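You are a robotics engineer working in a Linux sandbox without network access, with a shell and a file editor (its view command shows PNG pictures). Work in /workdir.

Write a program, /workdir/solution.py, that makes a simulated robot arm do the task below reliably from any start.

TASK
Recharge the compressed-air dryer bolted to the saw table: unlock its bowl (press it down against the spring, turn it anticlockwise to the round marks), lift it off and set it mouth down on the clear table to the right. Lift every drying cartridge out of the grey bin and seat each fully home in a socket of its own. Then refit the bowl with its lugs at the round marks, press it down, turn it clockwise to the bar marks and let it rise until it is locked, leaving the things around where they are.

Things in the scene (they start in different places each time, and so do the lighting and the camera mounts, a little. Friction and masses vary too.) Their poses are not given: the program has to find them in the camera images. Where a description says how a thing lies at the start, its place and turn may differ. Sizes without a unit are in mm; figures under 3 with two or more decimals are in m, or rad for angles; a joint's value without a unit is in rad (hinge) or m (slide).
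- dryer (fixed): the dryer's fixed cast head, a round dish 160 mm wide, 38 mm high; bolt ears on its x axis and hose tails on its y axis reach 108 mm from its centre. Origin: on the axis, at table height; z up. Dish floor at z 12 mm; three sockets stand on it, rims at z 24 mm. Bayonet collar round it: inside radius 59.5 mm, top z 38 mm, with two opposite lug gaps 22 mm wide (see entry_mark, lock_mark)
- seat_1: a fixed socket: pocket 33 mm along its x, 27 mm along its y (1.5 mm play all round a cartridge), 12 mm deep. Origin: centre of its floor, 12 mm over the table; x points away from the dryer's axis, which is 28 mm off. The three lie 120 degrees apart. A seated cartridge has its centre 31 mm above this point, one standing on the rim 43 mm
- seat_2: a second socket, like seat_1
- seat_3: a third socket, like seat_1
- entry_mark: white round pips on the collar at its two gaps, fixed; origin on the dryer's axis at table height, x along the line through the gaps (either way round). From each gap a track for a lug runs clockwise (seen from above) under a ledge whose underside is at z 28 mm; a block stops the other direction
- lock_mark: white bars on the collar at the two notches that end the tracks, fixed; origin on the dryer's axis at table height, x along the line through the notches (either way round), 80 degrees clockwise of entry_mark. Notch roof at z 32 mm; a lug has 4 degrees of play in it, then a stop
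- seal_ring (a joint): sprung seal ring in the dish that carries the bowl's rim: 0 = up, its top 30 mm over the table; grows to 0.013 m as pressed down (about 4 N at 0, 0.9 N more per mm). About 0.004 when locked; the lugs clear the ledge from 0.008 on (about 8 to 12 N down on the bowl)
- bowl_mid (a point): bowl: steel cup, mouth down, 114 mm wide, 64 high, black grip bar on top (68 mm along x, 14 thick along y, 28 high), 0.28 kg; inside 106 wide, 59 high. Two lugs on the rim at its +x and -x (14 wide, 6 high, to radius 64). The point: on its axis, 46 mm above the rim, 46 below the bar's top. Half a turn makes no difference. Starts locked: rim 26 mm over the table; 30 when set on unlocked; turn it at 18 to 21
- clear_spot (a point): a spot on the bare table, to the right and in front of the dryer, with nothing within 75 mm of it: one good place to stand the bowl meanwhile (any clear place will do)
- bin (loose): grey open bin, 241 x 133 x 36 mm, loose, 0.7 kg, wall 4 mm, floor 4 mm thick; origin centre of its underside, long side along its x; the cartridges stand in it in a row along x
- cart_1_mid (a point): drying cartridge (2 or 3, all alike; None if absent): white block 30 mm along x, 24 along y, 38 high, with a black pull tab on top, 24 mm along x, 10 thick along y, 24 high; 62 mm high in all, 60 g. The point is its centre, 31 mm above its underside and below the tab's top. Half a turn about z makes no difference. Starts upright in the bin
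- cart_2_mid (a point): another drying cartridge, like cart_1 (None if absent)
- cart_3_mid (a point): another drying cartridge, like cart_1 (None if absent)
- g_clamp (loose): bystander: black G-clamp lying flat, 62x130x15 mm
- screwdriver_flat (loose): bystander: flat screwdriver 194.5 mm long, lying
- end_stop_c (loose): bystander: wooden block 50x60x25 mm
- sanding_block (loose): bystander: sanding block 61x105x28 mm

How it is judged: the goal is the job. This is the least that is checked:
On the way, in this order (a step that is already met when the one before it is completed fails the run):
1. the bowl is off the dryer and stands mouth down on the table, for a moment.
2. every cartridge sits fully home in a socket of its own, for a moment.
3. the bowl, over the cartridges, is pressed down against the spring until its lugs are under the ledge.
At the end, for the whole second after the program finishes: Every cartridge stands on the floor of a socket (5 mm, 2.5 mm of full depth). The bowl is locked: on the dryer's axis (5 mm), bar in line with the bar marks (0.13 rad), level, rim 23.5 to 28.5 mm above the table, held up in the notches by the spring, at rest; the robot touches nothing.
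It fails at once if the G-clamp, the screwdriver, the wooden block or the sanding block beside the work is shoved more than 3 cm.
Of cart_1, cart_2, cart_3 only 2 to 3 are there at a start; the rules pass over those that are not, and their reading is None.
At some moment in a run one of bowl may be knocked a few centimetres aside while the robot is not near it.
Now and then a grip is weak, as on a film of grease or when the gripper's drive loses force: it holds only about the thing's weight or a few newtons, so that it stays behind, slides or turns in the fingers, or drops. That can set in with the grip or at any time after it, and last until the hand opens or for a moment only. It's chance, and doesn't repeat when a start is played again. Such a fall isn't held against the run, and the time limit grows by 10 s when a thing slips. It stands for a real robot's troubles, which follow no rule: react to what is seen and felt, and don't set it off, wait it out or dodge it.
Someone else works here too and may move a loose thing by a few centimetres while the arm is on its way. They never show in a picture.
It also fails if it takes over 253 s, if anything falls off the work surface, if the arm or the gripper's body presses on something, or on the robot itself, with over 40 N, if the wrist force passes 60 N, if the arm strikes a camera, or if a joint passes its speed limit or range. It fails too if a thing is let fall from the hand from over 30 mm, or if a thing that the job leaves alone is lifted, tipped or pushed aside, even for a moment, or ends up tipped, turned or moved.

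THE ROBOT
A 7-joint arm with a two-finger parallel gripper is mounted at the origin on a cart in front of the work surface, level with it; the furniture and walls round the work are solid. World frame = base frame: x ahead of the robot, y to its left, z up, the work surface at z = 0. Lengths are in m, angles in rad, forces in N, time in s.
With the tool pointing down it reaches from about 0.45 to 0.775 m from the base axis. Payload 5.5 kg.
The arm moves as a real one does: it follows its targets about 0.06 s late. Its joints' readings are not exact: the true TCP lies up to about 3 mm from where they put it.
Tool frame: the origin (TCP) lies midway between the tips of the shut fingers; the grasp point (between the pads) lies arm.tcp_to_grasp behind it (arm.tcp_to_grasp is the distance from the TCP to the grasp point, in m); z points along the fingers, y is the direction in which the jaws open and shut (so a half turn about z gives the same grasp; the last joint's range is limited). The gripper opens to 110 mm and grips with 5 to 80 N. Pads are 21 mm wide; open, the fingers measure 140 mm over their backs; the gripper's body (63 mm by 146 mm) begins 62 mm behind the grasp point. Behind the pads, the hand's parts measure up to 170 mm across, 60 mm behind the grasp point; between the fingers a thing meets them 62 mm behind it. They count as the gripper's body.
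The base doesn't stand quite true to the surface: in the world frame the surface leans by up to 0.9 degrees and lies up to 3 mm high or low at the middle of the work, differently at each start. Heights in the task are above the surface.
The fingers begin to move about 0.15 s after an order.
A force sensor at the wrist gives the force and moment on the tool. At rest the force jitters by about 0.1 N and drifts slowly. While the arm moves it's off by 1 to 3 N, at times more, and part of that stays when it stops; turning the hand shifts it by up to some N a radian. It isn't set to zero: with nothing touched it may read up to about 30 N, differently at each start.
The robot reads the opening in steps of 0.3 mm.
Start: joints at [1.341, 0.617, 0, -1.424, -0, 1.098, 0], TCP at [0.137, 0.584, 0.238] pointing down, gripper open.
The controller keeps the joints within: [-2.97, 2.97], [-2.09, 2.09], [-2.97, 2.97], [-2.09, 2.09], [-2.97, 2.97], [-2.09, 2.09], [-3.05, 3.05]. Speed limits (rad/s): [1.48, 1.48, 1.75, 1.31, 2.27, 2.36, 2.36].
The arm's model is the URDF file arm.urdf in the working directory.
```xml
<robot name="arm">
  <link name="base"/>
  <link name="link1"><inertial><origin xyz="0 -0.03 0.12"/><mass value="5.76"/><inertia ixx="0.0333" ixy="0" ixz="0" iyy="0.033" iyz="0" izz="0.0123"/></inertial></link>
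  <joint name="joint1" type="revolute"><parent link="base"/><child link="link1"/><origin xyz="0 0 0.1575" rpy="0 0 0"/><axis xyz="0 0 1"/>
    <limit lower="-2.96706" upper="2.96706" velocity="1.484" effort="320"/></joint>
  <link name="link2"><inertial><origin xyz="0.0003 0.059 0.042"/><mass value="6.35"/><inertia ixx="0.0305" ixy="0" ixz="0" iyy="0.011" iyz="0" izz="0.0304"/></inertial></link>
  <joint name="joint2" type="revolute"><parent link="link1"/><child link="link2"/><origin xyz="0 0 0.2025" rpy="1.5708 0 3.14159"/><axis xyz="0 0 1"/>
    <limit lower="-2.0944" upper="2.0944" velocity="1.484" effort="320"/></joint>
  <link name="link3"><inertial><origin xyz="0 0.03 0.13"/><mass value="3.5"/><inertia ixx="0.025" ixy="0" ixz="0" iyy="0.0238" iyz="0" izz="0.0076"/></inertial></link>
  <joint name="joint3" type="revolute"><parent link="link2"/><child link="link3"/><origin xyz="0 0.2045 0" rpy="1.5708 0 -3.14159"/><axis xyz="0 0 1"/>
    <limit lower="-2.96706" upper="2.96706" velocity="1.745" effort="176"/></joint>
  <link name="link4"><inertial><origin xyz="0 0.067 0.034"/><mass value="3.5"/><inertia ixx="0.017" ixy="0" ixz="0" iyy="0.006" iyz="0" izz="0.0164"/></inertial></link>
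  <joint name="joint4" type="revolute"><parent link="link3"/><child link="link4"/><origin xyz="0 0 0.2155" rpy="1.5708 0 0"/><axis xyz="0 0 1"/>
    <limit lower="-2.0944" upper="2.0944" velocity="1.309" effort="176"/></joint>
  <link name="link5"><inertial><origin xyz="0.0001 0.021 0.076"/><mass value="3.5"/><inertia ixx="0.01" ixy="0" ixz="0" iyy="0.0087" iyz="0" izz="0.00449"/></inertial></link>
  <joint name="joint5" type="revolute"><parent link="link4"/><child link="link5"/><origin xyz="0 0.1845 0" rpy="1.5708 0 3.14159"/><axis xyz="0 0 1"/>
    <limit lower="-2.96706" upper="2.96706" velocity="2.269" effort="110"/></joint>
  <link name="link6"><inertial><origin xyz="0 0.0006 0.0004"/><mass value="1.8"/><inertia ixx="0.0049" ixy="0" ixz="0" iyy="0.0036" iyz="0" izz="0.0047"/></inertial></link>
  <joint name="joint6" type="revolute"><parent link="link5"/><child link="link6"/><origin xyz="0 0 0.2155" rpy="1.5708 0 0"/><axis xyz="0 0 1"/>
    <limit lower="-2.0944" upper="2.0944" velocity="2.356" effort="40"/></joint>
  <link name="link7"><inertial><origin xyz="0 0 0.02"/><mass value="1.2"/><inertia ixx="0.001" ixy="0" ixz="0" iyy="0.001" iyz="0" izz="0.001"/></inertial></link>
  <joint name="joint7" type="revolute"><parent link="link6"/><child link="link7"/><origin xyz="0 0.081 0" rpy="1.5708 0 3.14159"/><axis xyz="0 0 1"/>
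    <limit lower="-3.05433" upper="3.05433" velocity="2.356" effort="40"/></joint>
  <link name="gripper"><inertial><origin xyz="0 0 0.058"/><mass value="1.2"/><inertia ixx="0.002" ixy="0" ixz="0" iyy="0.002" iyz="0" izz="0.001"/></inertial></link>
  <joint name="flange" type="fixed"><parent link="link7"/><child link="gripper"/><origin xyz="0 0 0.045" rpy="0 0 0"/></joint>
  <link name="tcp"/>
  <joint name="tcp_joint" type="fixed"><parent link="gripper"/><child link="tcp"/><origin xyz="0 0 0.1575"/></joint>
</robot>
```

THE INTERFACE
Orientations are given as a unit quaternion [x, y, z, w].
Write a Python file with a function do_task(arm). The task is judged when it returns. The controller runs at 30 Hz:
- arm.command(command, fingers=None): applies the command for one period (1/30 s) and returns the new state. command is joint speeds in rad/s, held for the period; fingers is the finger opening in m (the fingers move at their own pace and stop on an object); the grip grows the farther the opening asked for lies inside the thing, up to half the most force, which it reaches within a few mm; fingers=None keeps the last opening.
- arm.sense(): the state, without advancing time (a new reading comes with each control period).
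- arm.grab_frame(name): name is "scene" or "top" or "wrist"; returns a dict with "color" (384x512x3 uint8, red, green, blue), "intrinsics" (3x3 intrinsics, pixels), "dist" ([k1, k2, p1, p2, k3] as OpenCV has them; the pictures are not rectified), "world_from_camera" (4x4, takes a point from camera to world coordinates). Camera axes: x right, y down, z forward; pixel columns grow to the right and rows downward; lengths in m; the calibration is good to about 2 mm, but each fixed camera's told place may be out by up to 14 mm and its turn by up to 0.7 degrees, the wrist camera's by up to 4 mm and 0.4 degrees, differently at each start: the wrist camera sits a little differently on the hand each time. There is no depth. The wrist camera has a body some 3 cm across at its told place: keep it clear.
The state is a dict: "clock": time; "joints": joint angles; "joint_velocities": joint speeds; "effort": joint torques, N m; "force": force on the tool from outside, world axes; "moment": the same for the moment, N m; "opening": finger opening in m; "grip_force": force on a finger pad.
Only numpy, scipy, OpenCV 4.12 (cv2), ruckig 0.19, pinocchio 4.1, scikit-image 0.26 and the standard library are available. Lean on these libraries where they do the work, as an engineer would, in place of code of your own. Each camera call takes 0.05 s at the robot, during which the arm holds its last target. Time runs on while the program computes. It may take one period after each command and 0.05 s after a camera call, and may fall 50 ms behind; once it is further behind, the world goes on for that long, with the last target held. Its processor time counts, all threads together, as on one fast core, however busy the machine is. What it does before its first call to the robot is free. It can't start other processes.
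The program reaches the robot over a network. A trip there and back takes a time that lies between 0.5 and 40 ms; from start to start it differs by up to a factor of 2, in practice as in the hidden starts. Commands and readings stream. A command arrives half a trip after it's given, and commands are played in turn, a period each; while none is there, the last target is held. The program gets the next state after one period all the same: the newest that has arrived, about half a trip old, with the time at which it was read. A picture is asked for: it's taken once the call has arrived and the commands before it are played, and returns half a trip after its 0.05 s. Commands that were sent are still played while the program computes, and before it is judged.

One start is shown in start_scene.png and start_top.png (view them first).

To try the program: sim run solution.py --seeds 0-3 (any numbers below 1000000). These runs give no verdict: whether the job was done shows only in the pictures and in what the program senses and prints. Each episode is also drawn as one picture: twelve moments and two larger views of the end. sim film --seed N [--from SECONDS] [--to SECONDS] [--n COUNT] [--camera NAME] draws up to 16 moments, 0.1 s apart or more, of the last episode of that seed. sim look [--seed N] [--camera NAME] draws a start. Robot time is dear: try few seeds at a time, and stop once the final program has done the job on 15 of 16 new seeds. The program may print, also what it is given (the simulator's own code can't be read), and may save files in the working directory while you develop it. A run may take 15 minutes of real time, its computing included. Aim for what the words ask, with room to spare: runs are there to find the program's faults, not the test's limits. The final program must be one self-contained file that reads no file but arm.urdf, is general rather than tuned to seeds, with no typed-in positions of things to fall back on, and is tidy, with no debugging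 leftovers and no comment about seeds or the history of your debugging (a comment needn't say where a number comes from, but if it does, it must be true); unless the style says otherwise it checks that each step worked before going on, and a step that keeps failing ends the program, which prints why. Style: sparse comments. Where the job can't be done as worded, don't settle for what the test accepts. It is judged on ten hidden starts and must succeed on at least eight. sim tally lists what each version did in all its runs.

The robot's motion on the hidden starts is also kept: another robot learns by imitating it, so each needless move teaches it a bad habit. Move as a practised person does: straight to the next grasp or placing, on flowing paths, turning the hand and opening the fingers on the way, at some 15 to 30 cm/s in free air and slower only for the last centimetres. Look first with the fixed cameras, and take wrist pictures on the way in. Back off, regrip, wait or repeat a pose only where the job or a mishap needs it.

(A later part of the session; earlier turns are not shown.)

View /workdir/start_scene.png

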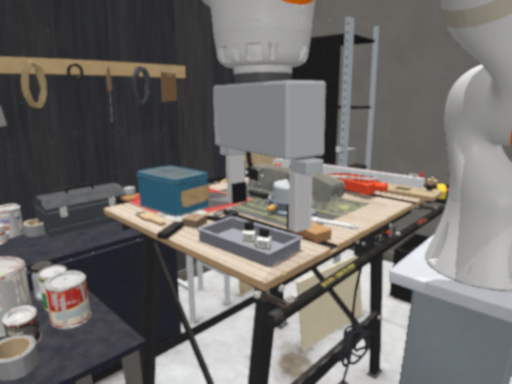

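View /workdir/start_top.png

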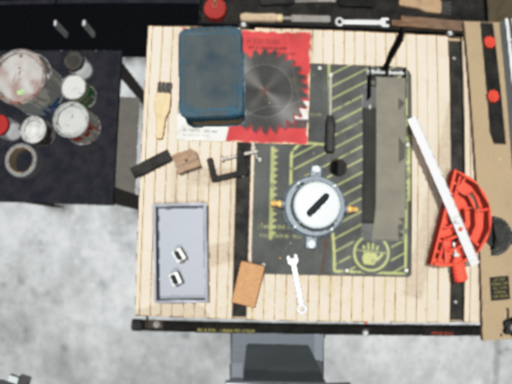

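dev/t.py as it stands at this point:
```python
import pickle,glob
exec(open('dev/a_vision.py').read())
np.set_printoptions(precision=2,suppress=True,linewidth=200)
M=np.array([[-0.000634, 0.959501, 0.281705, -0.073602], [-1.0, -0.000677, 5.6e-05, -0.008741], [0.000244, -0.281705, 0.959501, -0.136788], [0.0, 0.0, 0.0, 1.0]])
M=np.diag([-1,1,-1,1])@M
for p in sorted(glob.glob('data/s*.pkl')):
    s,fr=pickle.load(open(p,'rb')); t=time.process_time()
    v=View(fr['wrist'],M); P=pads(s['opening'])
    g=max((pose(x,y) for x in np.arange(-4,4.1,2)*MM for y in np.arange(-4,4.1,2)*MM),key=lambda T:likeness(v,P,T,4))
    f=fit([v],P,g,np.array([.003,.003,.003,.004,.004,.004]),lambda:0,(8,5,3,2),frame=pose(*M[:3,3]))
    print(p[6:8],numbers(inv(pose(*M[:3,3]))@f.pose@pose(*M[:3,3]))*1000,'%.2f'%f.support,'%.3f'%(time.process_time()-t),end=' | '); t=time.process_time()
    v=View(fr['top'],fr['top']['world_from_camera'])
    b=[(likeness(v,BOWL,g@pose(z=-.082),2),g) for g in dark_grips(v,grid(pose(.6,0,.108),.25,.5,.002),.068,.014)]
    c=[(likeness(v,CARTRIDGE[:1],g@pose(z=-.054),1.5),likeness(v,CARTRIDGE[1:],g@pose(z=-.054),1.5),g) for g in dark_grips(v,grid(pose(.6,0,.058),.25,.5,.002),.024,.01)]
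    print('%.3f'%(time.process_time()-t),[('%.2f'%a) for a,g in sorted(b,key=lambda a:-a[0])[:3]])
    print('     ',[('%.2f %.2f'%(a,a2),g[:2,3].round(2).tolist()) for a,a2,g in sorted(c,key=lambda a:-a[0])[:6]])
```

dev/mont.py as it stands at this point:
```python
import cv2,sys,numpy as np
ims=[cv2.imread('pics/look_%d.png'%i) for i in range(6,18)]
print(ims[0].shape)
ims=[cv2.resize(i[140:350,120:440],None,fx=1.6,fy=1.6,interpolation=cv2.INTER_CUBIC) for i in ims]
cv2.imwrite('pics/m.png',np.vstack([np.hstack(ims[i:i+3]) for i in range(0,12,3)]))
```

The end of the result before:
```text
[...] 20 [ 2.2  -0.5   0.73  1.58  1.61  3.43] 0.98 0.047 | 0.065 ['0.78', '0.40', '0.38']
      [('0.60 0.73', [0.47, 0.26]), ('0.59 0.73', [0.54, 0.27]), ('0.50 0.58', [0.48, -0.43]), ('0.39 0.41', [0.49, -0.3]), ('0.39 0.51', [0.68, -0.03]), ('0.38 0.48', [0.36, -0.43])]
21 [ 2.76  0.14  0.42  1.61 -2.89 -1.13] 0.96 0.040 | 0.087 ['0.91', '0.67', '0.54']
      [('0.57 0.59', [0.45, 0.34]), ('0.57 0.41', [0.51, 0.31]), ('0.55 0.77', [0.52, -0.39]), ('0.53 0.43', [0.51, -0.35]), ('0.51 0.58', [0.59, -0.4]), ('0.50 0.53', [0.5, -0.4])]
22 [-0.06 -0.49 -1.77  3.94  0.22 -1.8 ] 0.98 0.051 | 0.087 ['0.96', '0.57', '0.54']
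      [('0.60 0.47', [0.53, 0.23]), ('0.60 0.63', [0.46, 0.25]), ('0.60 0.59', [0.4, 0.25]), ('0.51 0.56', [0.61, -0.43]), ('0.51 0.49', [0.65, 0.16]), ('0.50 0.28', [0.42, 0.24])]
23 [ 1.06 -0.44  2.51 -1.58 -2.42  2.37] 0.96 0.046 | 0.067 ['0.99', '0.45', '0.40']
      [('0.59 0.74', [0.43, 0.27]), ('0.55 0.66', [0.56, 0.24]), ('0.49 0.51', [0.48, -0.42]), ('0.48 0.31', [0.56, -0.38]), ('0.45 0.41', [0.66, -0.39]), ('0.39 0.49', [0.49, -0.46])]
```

```bash
cd /workdir; cat > dev/t.py <<'E'
import pickle,glob
exec(open('dev/a_vision.py').read())
np.set_printoptions(precision=2,suppress=True,linewidth=200)
TABP=box((-7,0,7),(0,),(54,))
SH=[box((-10,-3,3,10),(s*9.5,),(38,)) for s in (1,-1)]+[box((s*14.5,),(-8,-4,4,8),(38,)) for s in (1,-1)]
SH=np.vstack(SH)
def samp(v,P): return cv2.remap(v.colour,v.project(P)[None].astype('f4'),None,cv2.INTER_LINEAR)[0].astype(float)
def sc(v,T):
    tab=samp(v,apply(T,TABP)).mean(); sh=samp(v,apply(T,SH)); s=sh.min(1).reshape(4,4).mean(1)
    fl=samp(v,apply(T,disc(30,4))); grey=np.mean(np.ptp(fl,axis=1)<.16*fl.max(1))
    return s.mean()/tab, s.min()/tab, s.max()/np.median(fl), grey, s.max()
truth=[2,3,3,3,3,2,2,3,2,3,2,3,3,2,3,2,2,2,2,3,2,3,3,2]
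ims=[]
for p,n in zip(sorted(glob.glob('data/s*.pkl')),truth):
    s,fr=pickle.load(open(p,'rb')); t=time.process_time()
    v=View(fr['top'],fr['top']['world_from_camera'])
    c=[(sc(v,g@pose(z=-.054)),g) for g in dark_grips(v,grid(pose(.6,0,.058),.25,.5,.002),.024,.01)]
    c.sort(key=lambda a:-a[0][0])
    print(p[6:8],'T',[np.array(a).round(1).tolist() for a,g in c[:n]]);print('     F',[(np.array(a).round(1).tolist(),g[:2,3].round(2).tolist()) for a,g in c[n:n+3]])
    A=grid(pose(.5,-.15,0),.25,.3,.0025)
    im=v.plan(v.colour,A); r,g,b=cv2.split(im.astype('f4')); tot=r+g+b+1
    red=(r-g)/tot; yel=(g-b)/tot
    wood=(red>.008)&(red<.07)&(yel>.018)&(tot>250)
    lv=np.median(tot[wood])
    prnt=(yel>.06)&(red<.02)
    mat=(tot>.25*lv)&(tot<.58*lv)&(abs(red)<.03)
    ob=(~(wood|prnt|mat)).astype('u1'); ob=cv2.morphologyEx(ob,cv2.MORPH_OPEN,np.ones((3,3),'u1'))
    d=cv2.distanceTransform(np.pad(1-ob,1),cv2.DIST_L2,5)[1:-1,1:-1]*.0025
    d[(A[...,0]>.5)|(np.hypot(A[...,0],A[...,1])<.46)]=0
    k=np.unravel_index(d.argmax(),d.shape)
    im=im[...,::-1].copy(); im[ob>0]=im[ob>0]//2+np.array([127,0,127],'u1'); cv2.circle(im,(int(k[1]),int(k[0])),int(d[k]/.0025),(0,255,0))
    im=im[::-1,::-1].copy(); cv2.putText(im,'%s %.0f %s'%(p[6:8],d[k]*1000,A[k][:2]),(0,15),0,.5,(0,255,255),1); ims.append(im)
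cv2.imwrite('pics/m.png',cv2.resize(np.vstack([np.hstack(ims[i:i+6]) for i in range(0,24,6)]),None,fx=1.3,fy=1.3))
E
OMP_NUM_THREADS=1 python3 dev/t.py
```

View /workdir/pics/m.png

```text
00 T [[3.2, 3.0, 1.1, 1.0, 232.0], [2.6, 2.5, 1.0, 1.0, 217.0]]
     F [([2.0, 1.1, 1.0, 0.7, 200.5], [0.37, -0.39]), ([2.0, 1.1, 1.1, 0.9, 110.2], [0.7, -0.09]), ([1.8, 1.4, 0.9, 0.4, 169.2], [0.69, 0.2])]
01 T [[2.8, 2.2, 1.2, 1.0, 226.8], [2.8, 2.2, 1.3, 1.0, 237.0], [2.2, 1.6, 1.2, 1.0, 219.8]]
     F [([2.2, 1.0, 0.9, 0.6, 198.2], [0.78, 0.28]), ([2.0, 0.6, 1.4, 0.3, 233.0], [0.57, -0.39]), ([2.0, 1.2, 0.8, 0.2, 68.5], [0.52, -0.47])]
02 T [[2.5, 1.9, 1.1, 1.0, 238.0], [2.4, 1.9, 1.1, 1.0, 236.5], [2.1, 1.6, 1.1, 1.0, 251.5]]
     F [([2.1, 1.0, 1.0, 0.5, 201.2], [0.38, -0.38]), ([2.1, 1.7, 1.0, 0.4, 153.0], [0.67, 0.17]), ([2.0, 1.3, 0.9, 0.3, 146.5], [0.38, 0.14])]
03 T [[2.3, 1.9, 1.1, 1.0, 249.2], [2.2, 2.0, 1.0, 1.0, 244.8], [2.1, 1.2, 1.0, 0.8, 198.0]]
     F [([2.1, 1.9, 1.1, 1.0, 253.8], [0.48, 0.25]), ([1.9, 1.6, 1.0, 0.4, 162.8], [0.65, 0.15]), ([1.9, 0.6, 1.2, 0.3, 238.0], [0.58, -0.43])]
04 T [[2.9, 2.7, 1.1, 1.0, 233.5], [2.8, 2.6, 1.1, 1.0, 234.2], [2.8, 2.7, 1.1, 1.0, 232.5]]
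     F [([2.3, 0.9, 1.2, 0.4, 209.0], [0.65, -0.37]), ([2.2, 0.8, 1.0, 0.4, 213.0], [0.41, -0.38]), ([2.2, 0.6, 1.2, 0.3, 243.8], [0.56, -0.4])]
05 T [[2.6, 0.8, 1.6, 0.3, 248.2], [2.6, 2.3, 1.1, 1.0, 234.8]]
     F [([2.4, 1.5, 0.9, 0.3, 68.0], [0.52, -0.49]), ([2.3, 2.1, 1.1, 1.0, 245.2], [0.51, 0.31]), ([2.3, 1.1, 0.8, 0.2, 151.8], [0.41, 0.14])]
06 T [[2.7, 2.3, 1.2, 1.0, 231.0], [2.2, 1.9, 1.0, 1.0, 205.5]]
     F [([1.9, 0.8, 1.4, 0.3, 232.2], [0.58, -0.42]), ([1.7, 0.9, 1.1, 0.4, 181.2], [0.67, -0.39]), ([1.4, 0.9, 1.0, 0.4, 120.5], [0.5, -0.5])]
07 T [[2.8, 2.6, 1.2, 1.0, 216.5], [2.7, 2.5, 1.3, 1.0, 239.0], [2.7, 2.4, 1.2, 1.0, 227.0]]
     F [([2.6, 0.8, 1.6, 0.2, 226.8], [0.59, -0.41]), ([2.5, 0.8, 0.9, 0.0, 170.8], [0.44, -0.38]), ([2.3, 0.7, 1.2, 0.4, 175.8], [0.68, -0.38])]
08 T [[2.7, 2.3, 1.0, 1.0, 242.0], [2.6, 2.5, 1.0, 1.0, 231.5]]
     F [([2.1, 1.0, 1.0, 0.3, 204.0], [0.36, -0.4]), ([2.1, 1.4, 1.0, 0.9, 100.0], [0.68, -0.09]), ([2.0, 0.5, 1.4, 0.3, 239.0], [0.58, -0.42])]
09 T [[3.1, 2.7, 1.0, 1.0, 232.5], [2.7, 2.5, 1.1, 1.0, 248.8], [2.5, 2.2, 1.0, 1.0, 226.8]]
     F [([2.2, 0.7, 1.2, 0.3, 243.5], [0.59, -0.41]), ([2.1, 1.2, 1.0, 0.8, 210.0], [0.38, -0.38]), ([2.1, 0.6, 1.0, 0.4, 200.8], [0.44, -0.38])]
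10 T [[2.2, 1.9, 1.2, 1.0, 253.8], [2.2, 1.8, 1.2, 1.0, 243.8]]
     F [([2.0, 1.1, 1.0, 0.4, 198.5], [0.37, -0.38]), ([1.9, 0.7, 1.4, 0.2, 246.5], [0.58, -0.4]), ([1.8, 1.4, 0.8, 0.3, 65.5], [0.53, -0.48])]
11 T [[3.0, 2.5, 1.3, 1.0, 216.5], [2.8, 2.1, 1.4, 1.0, 233.0], [2.8, 2.4, 1.5, 1.0, 247.0]]
     F [([2.3, 1.4, 0.8, 0.6, 138.2], [0.84, 0.39]), ([2.1, 1.5, 0.7, 0.4, 100.0], [0.72, 0.13]), ([1.9, 1.4, 1.1, 0.3, 151.0], [0.67, 0.2])]
12 T [[2.4, 2.2, 1.2, 1.0, 229.8], [2.4, 0.8, 1.4, 0.3, 247.5], [2.3, 2.2, 1.2, 1.0, 250.0]]
     F [([2.3, 2.0, 1.3, 1.0, 251.5], [0.59, 0.32]), ([2.2, 1.0, 1.5, 0.4, 220.8], [0.66, -0.37]), ([2.1, 1.4, 1.0, 0.8, 207.5], [0.36, -0.38])]
13 T [[2.1, 2.0, 1.1, 1.0, 242.5], [2.1, 1.9, 1.2, 1.0, 250.5]]
     F [([1.7, 0.8, 1.3, 0.3, 242.5], [0.59, -0.41]), ([1.7, 0.8, 1.0, 0.2, 189.0], [0.44, -0.38]), ([1.6, 1.0, 0.9, 0.3, 147.5], [0.42, 0.15])]
14 T [[2.8, 1.4, 0.8, 0.2, 137.5], [2.5, 1.6, 1.2, 1.0, 249.2], [2.4, 1.8, 1.2, 1.0, 251.5]]
     F [([2.3, 1.8, 1.2, 1.0, 254.8], [0.5, 0.32]), ([2.1, 1.3, 0.9, 0.9, 92.0], [0.69, -0.08]), ([2.1, 1.4, 1.0, 0.8, 207.0], [0.37, -0.38])]
15 T [[2.2, 0.8, 1.4, 0.2, 246.0], [2.0, 1.8, 1.1, 1.0, 239.2]]
     F [([1.9, 1.8, 1.0, 1.0, 228.8], [0.56, 0.28]), ([1.9, 0.9, 0.9, 0.4, 170.8], [0.67, -0.37]), ([1.5, 1.2, 1.1, 0.6, 177.5], [0.62, 0.14])]
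16 T [[2.8, 2.6, 1.1, 1.0, 247.5], [2.7, 2.3, 1.1, 1.0, 232.8]]
     F [([2.4, 0.8, 0.8, 0.7, 175.2], [0.78, 0.25]), ([2.3, 0.8, 1.0, 0.4, 197.0], [0.66, -0.39]), ([2.3, 0.7, 1.4, 0.2, 245.0], [0.57, -0.43])]
17 T [[2.4, 2.0, 1.1, 1.0, 204.5], [2.2, 1.9, 1.0, 1.0, 179.8]]
     F [([2.0, 1.3, 0.9, 0.5, 150.0], [0.84, 0.4]), ([1.8, 0.7, 1.3, 0.2, 211.8], [0.57, -0.4]), ([1.6, 1.3, 0.9, 0.9, 127.2], [0.77, -0.27])]
18 T [[2.9, 2.6, 1.0, 1.0, 222.2], [2.6, 2.0, 1.1, 1.0, 236.8]]
     F [([2.1, 1.9, 1.1, 0.8, 211.2], [0.4, 0.33]), ([2.1, 1.2, 1.0, 0.4, 190.0], [0.37, -0.37]), ([2.0, 1.7, 0.9, 0.8, 143.0], [0.78, -0.27])]
19 T [[2.4, 0.7, 1.7, 0.2, 242.5], [2.4, 2.0, 1.3, 1.0, 247.0], [2.3, 1.6, 0.8, 0.3, 67.2]]
     F [([2.2, 1.4, 1.0, 0.5, 194.5], [0.38, -0.37]), ([2.2, 2.0, 1.3, 1.0, 247.5], [0.52, 0.33]), ([2.1, 1.8, 1.3, 1.0, 246.0], [0.46, 0.33])]
20 T [[2.8, 2.0, 1.6, 1.0, 252.8], [2.8, 2.0, 1.6, 1.0, 252.0]]
     F [([2.0, 1.1, 1.0, 0.3, 184.0], [0.36, -0.41]), ([1.7, 1.3, 0.8, 0.2, 127.5], [0.66, 0.16]), ([1.6, 1.3, 0.7, 0.5, 104.5], [0.7, 0.12])]
21 T [[2.3, 1.7, 1.2, 1.0, 240.2], [2.2, 0.5, 1.4, 0.3, 243.2], [2.1, 0.8, 0.8, 0.4, 168.0]]
     F [([2.1, 1.5, 1.2, 1.0, 233.2], [0.58, 0.32]), ([2.1, 1.5, 1.0, 0.8, 205.0], [0.38, -0.38]), ([2.0, 1.2, 0.8, 0.2, 67.8], [0.54, -0.49])]
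22 T [[2.6, 2.4, 1.1, 1.0, 241.2], [2.6, 2.4, 1.1, 1.0, 241.2], [2.4, 2.0, 1.0, 1.0, 227.0]]
     F [([2.1, 1.9, 1.0, 0.9, 222.8], [0.4, 0.31]), ([2.0, 1.6, 0.9, 0.4, 161.5], [0.65, 0.16]), ([1.9, 0.6, 1.3, 0.2, 244.2], [0.57, -0.42])]
23 T [[2.8, 2.5, 1.4, 1.0, 204.0], [2.6, 2.3, 1.6, 1.0, 216.8]]
     F [([2.5, 1.1, 1.0, 0.3, 174.2], [0.36, -0.39]), ([2.0, 1.5, 0.8, 0.3, 104.0], [0.62, 0.13]), ([1.9, 1.3, 0.9, 0.9, 80.2], [0.69, -0.1])]
```

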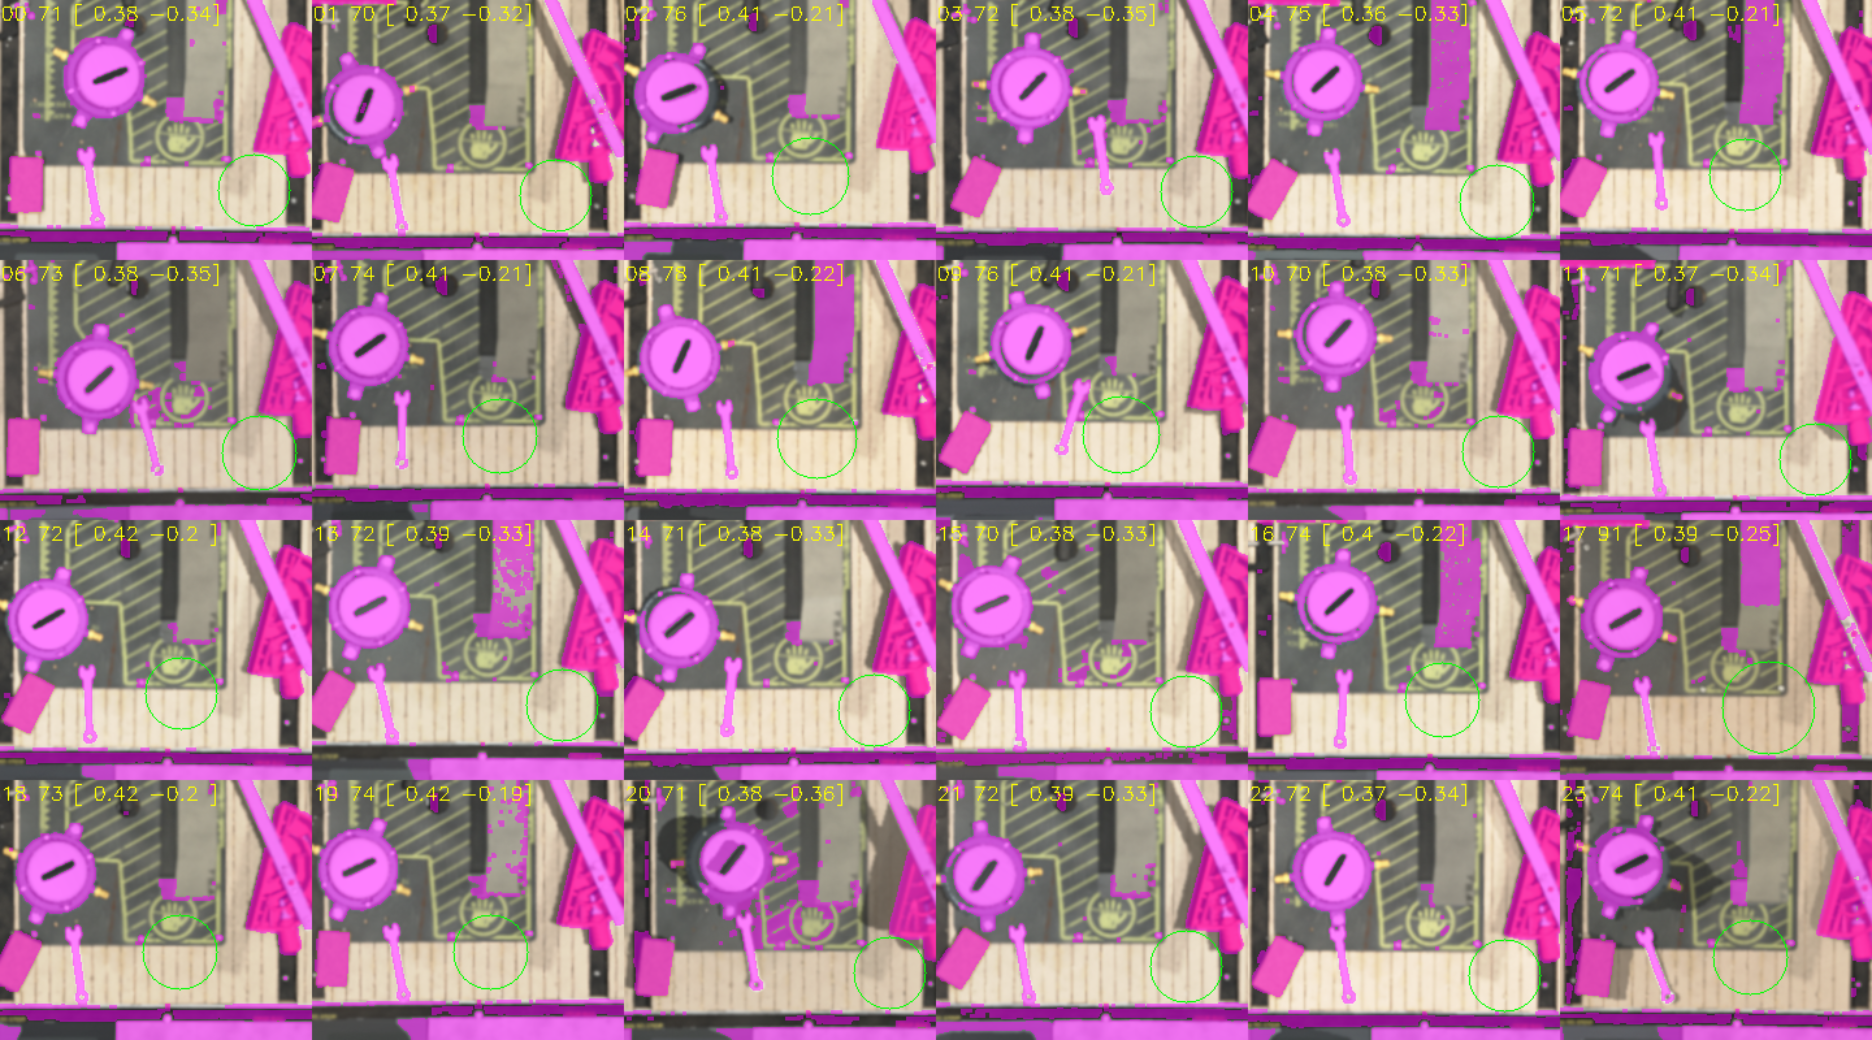

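```bash
cd /workdir; cat > dev/t.py <<'E'
import pickle,glob
exec(open('dev/a_vision.py').read())
np.set_printoptions(precision=3,suppress=True,linewidth=200)
for p in sorted(glob.glob('data/s*.pkl')):
    s,fr=pickle.load(open(p,'rb'))
    v=View(fr['top'],fr['top']['world_from_camera']); o=[]
    for x,y,hx,hy in [(.37,-.25,.03,.05),(.48,.0,.02,.06),(.6,-.24,.05,.015),(.47,-.31,.03,.01),(.48,-.2,.03,.04)]:
        c=np.median(v.plan(v.colour,grid(pose(x,y,0),hx,hy,.0025)).reshape(-1,3),axis=0); t=c.sum()
        o.append('%3d %6.3f %6.3f'%(t,(c[0]-c[1])/t,(c[1]-c[2])/t))
    print(p[6:8],' | '.join(o))
E
OMP_NUM_THREADS=1 python3 dev/t.py
```

```text
00 642  0.020  0.039 | 304 -0.007  0.010 | 489  0.010  0.035 | 575  0.033  0.040 | 443 -0.009  0.081
01 613  0.029  0.052 | 296 -0.003  0.020 | 489  0.014  0.045 | 445  0.035  0.048 | 408  0.005  0.064
02 648  0.022  0.040 | 303 -0.003  0.017 | 491  0.012  0.039 | 583  0.034  0.043 | 448 -0.007  0.085
03 635  0.024  0.035 | 296 -0.007  0.007 | 489  0.012  0.031 | 404 -0.005  0.068 | 453 -0.007  0.083
04 672  0.018  0.036 | 314 -0.010  0.013 | 426  0.005  0.033 | 614  0.026  0.042 | 439 -0.007  0.066
05 672  0.021  0.039 | 318 -0.003  0.016 | 426  0.007  0.028 | 605  0.033  0.045 | 460 -0.002  0.080
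06 610  0.028  0.036 | 508 -0.014 -0.016 | 376  0.013  0.035 | 494  0.026  0.034 | 413 -0.005  0.070
07 595  0.032  0.040 | 268 -0.006  0.011 | 395  0.010  0.035 | 515  0.033  0.040 | 396 -0.008  0.083
08 663  0.026  0.044 | 338 -0.003  0.016 | 426  0.002  0.023 | 557  0.037  0.046 | 452  0.002  0.091
09 668  0.019  0.035 | 311 -0.006  0.016 | 451  0.011  0.035 | 605  0.030  0.041 | 465 -0.006  0.084
10 633  0.025  0.039 | 320 -0.003  0.009 | 516  0.012  0.035 | 558  0.039  0.041 | 429 -0.001  0.075
11 635  0.024  0.039 | 369 -0.019 -0.012 | 495  0.010  0.034 | 567  0.035  0.041 | 422  0.001  0.063
12 656  0.019  0.036 | 309 -0.010  0.010 | 456  0.011  0.037 | 591  0.030  0.037 | 444 -0.009  0.079
13 639  0.018  0.038 | 338 -0.009  0.012 | 486  0.006  0.037 | 567  0.030  0.041 | 441 -0.009  0.079
14 660  0.023  0.036 | 384 -0.016 -0.008 | 542  0.011  0.035 | 575  0.037  0.043 | 451 -0.002  0.075
15 675  0.018  0.036 | 349  0.000  0.014 | 417  0.012  0.034 | 588  0.034  0.044 | 464 -0.002  0.076
16 670  0.018  0.034 | 308 -0.010  0.013 | 441  0.007  0.034 | 419  0.004  0.069 | 442 -0.009  0.077
17 570  0.046  0.051 | 289  0.003  0.021 | 428  0.009  0.040 | 512  0.047  0.049 | 382  0.008  0.068
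18 615  0.028  0.042 | 288 -0.007  0.014 | 468  0.013  0.038 | 553  0.033  0.042 | 415 -0.005  0.080
19 627  0.026  0.040 | 305 -0.003  0.010 | 472  0.006  0.030 | 558  0.034  0.039 | 414 -0.004  0.075
20 596  0.032  0.039 | 286 -0.003  0.014 | 444  0.009  0.036 | 306 -0.003  0.046 | 402 -0.002  0.065
21 651  0.020  0.034 | 314 -0.006  0.006 | 462  0.011  0.030 | 547  0.035  0.038 | 446 -0.008  0.078
22 676  0.022  0.034 | 314 -0.003  0.010 | 437  0.011  0.027 | 595  0.034  0.042 | 462  0.000  0.078
23 576  0.040  0.045 | 259 -0.004  0.015 | 439  0.016  0.041 | 497  0.039  0.043 | 382 -0.001  0.085
```

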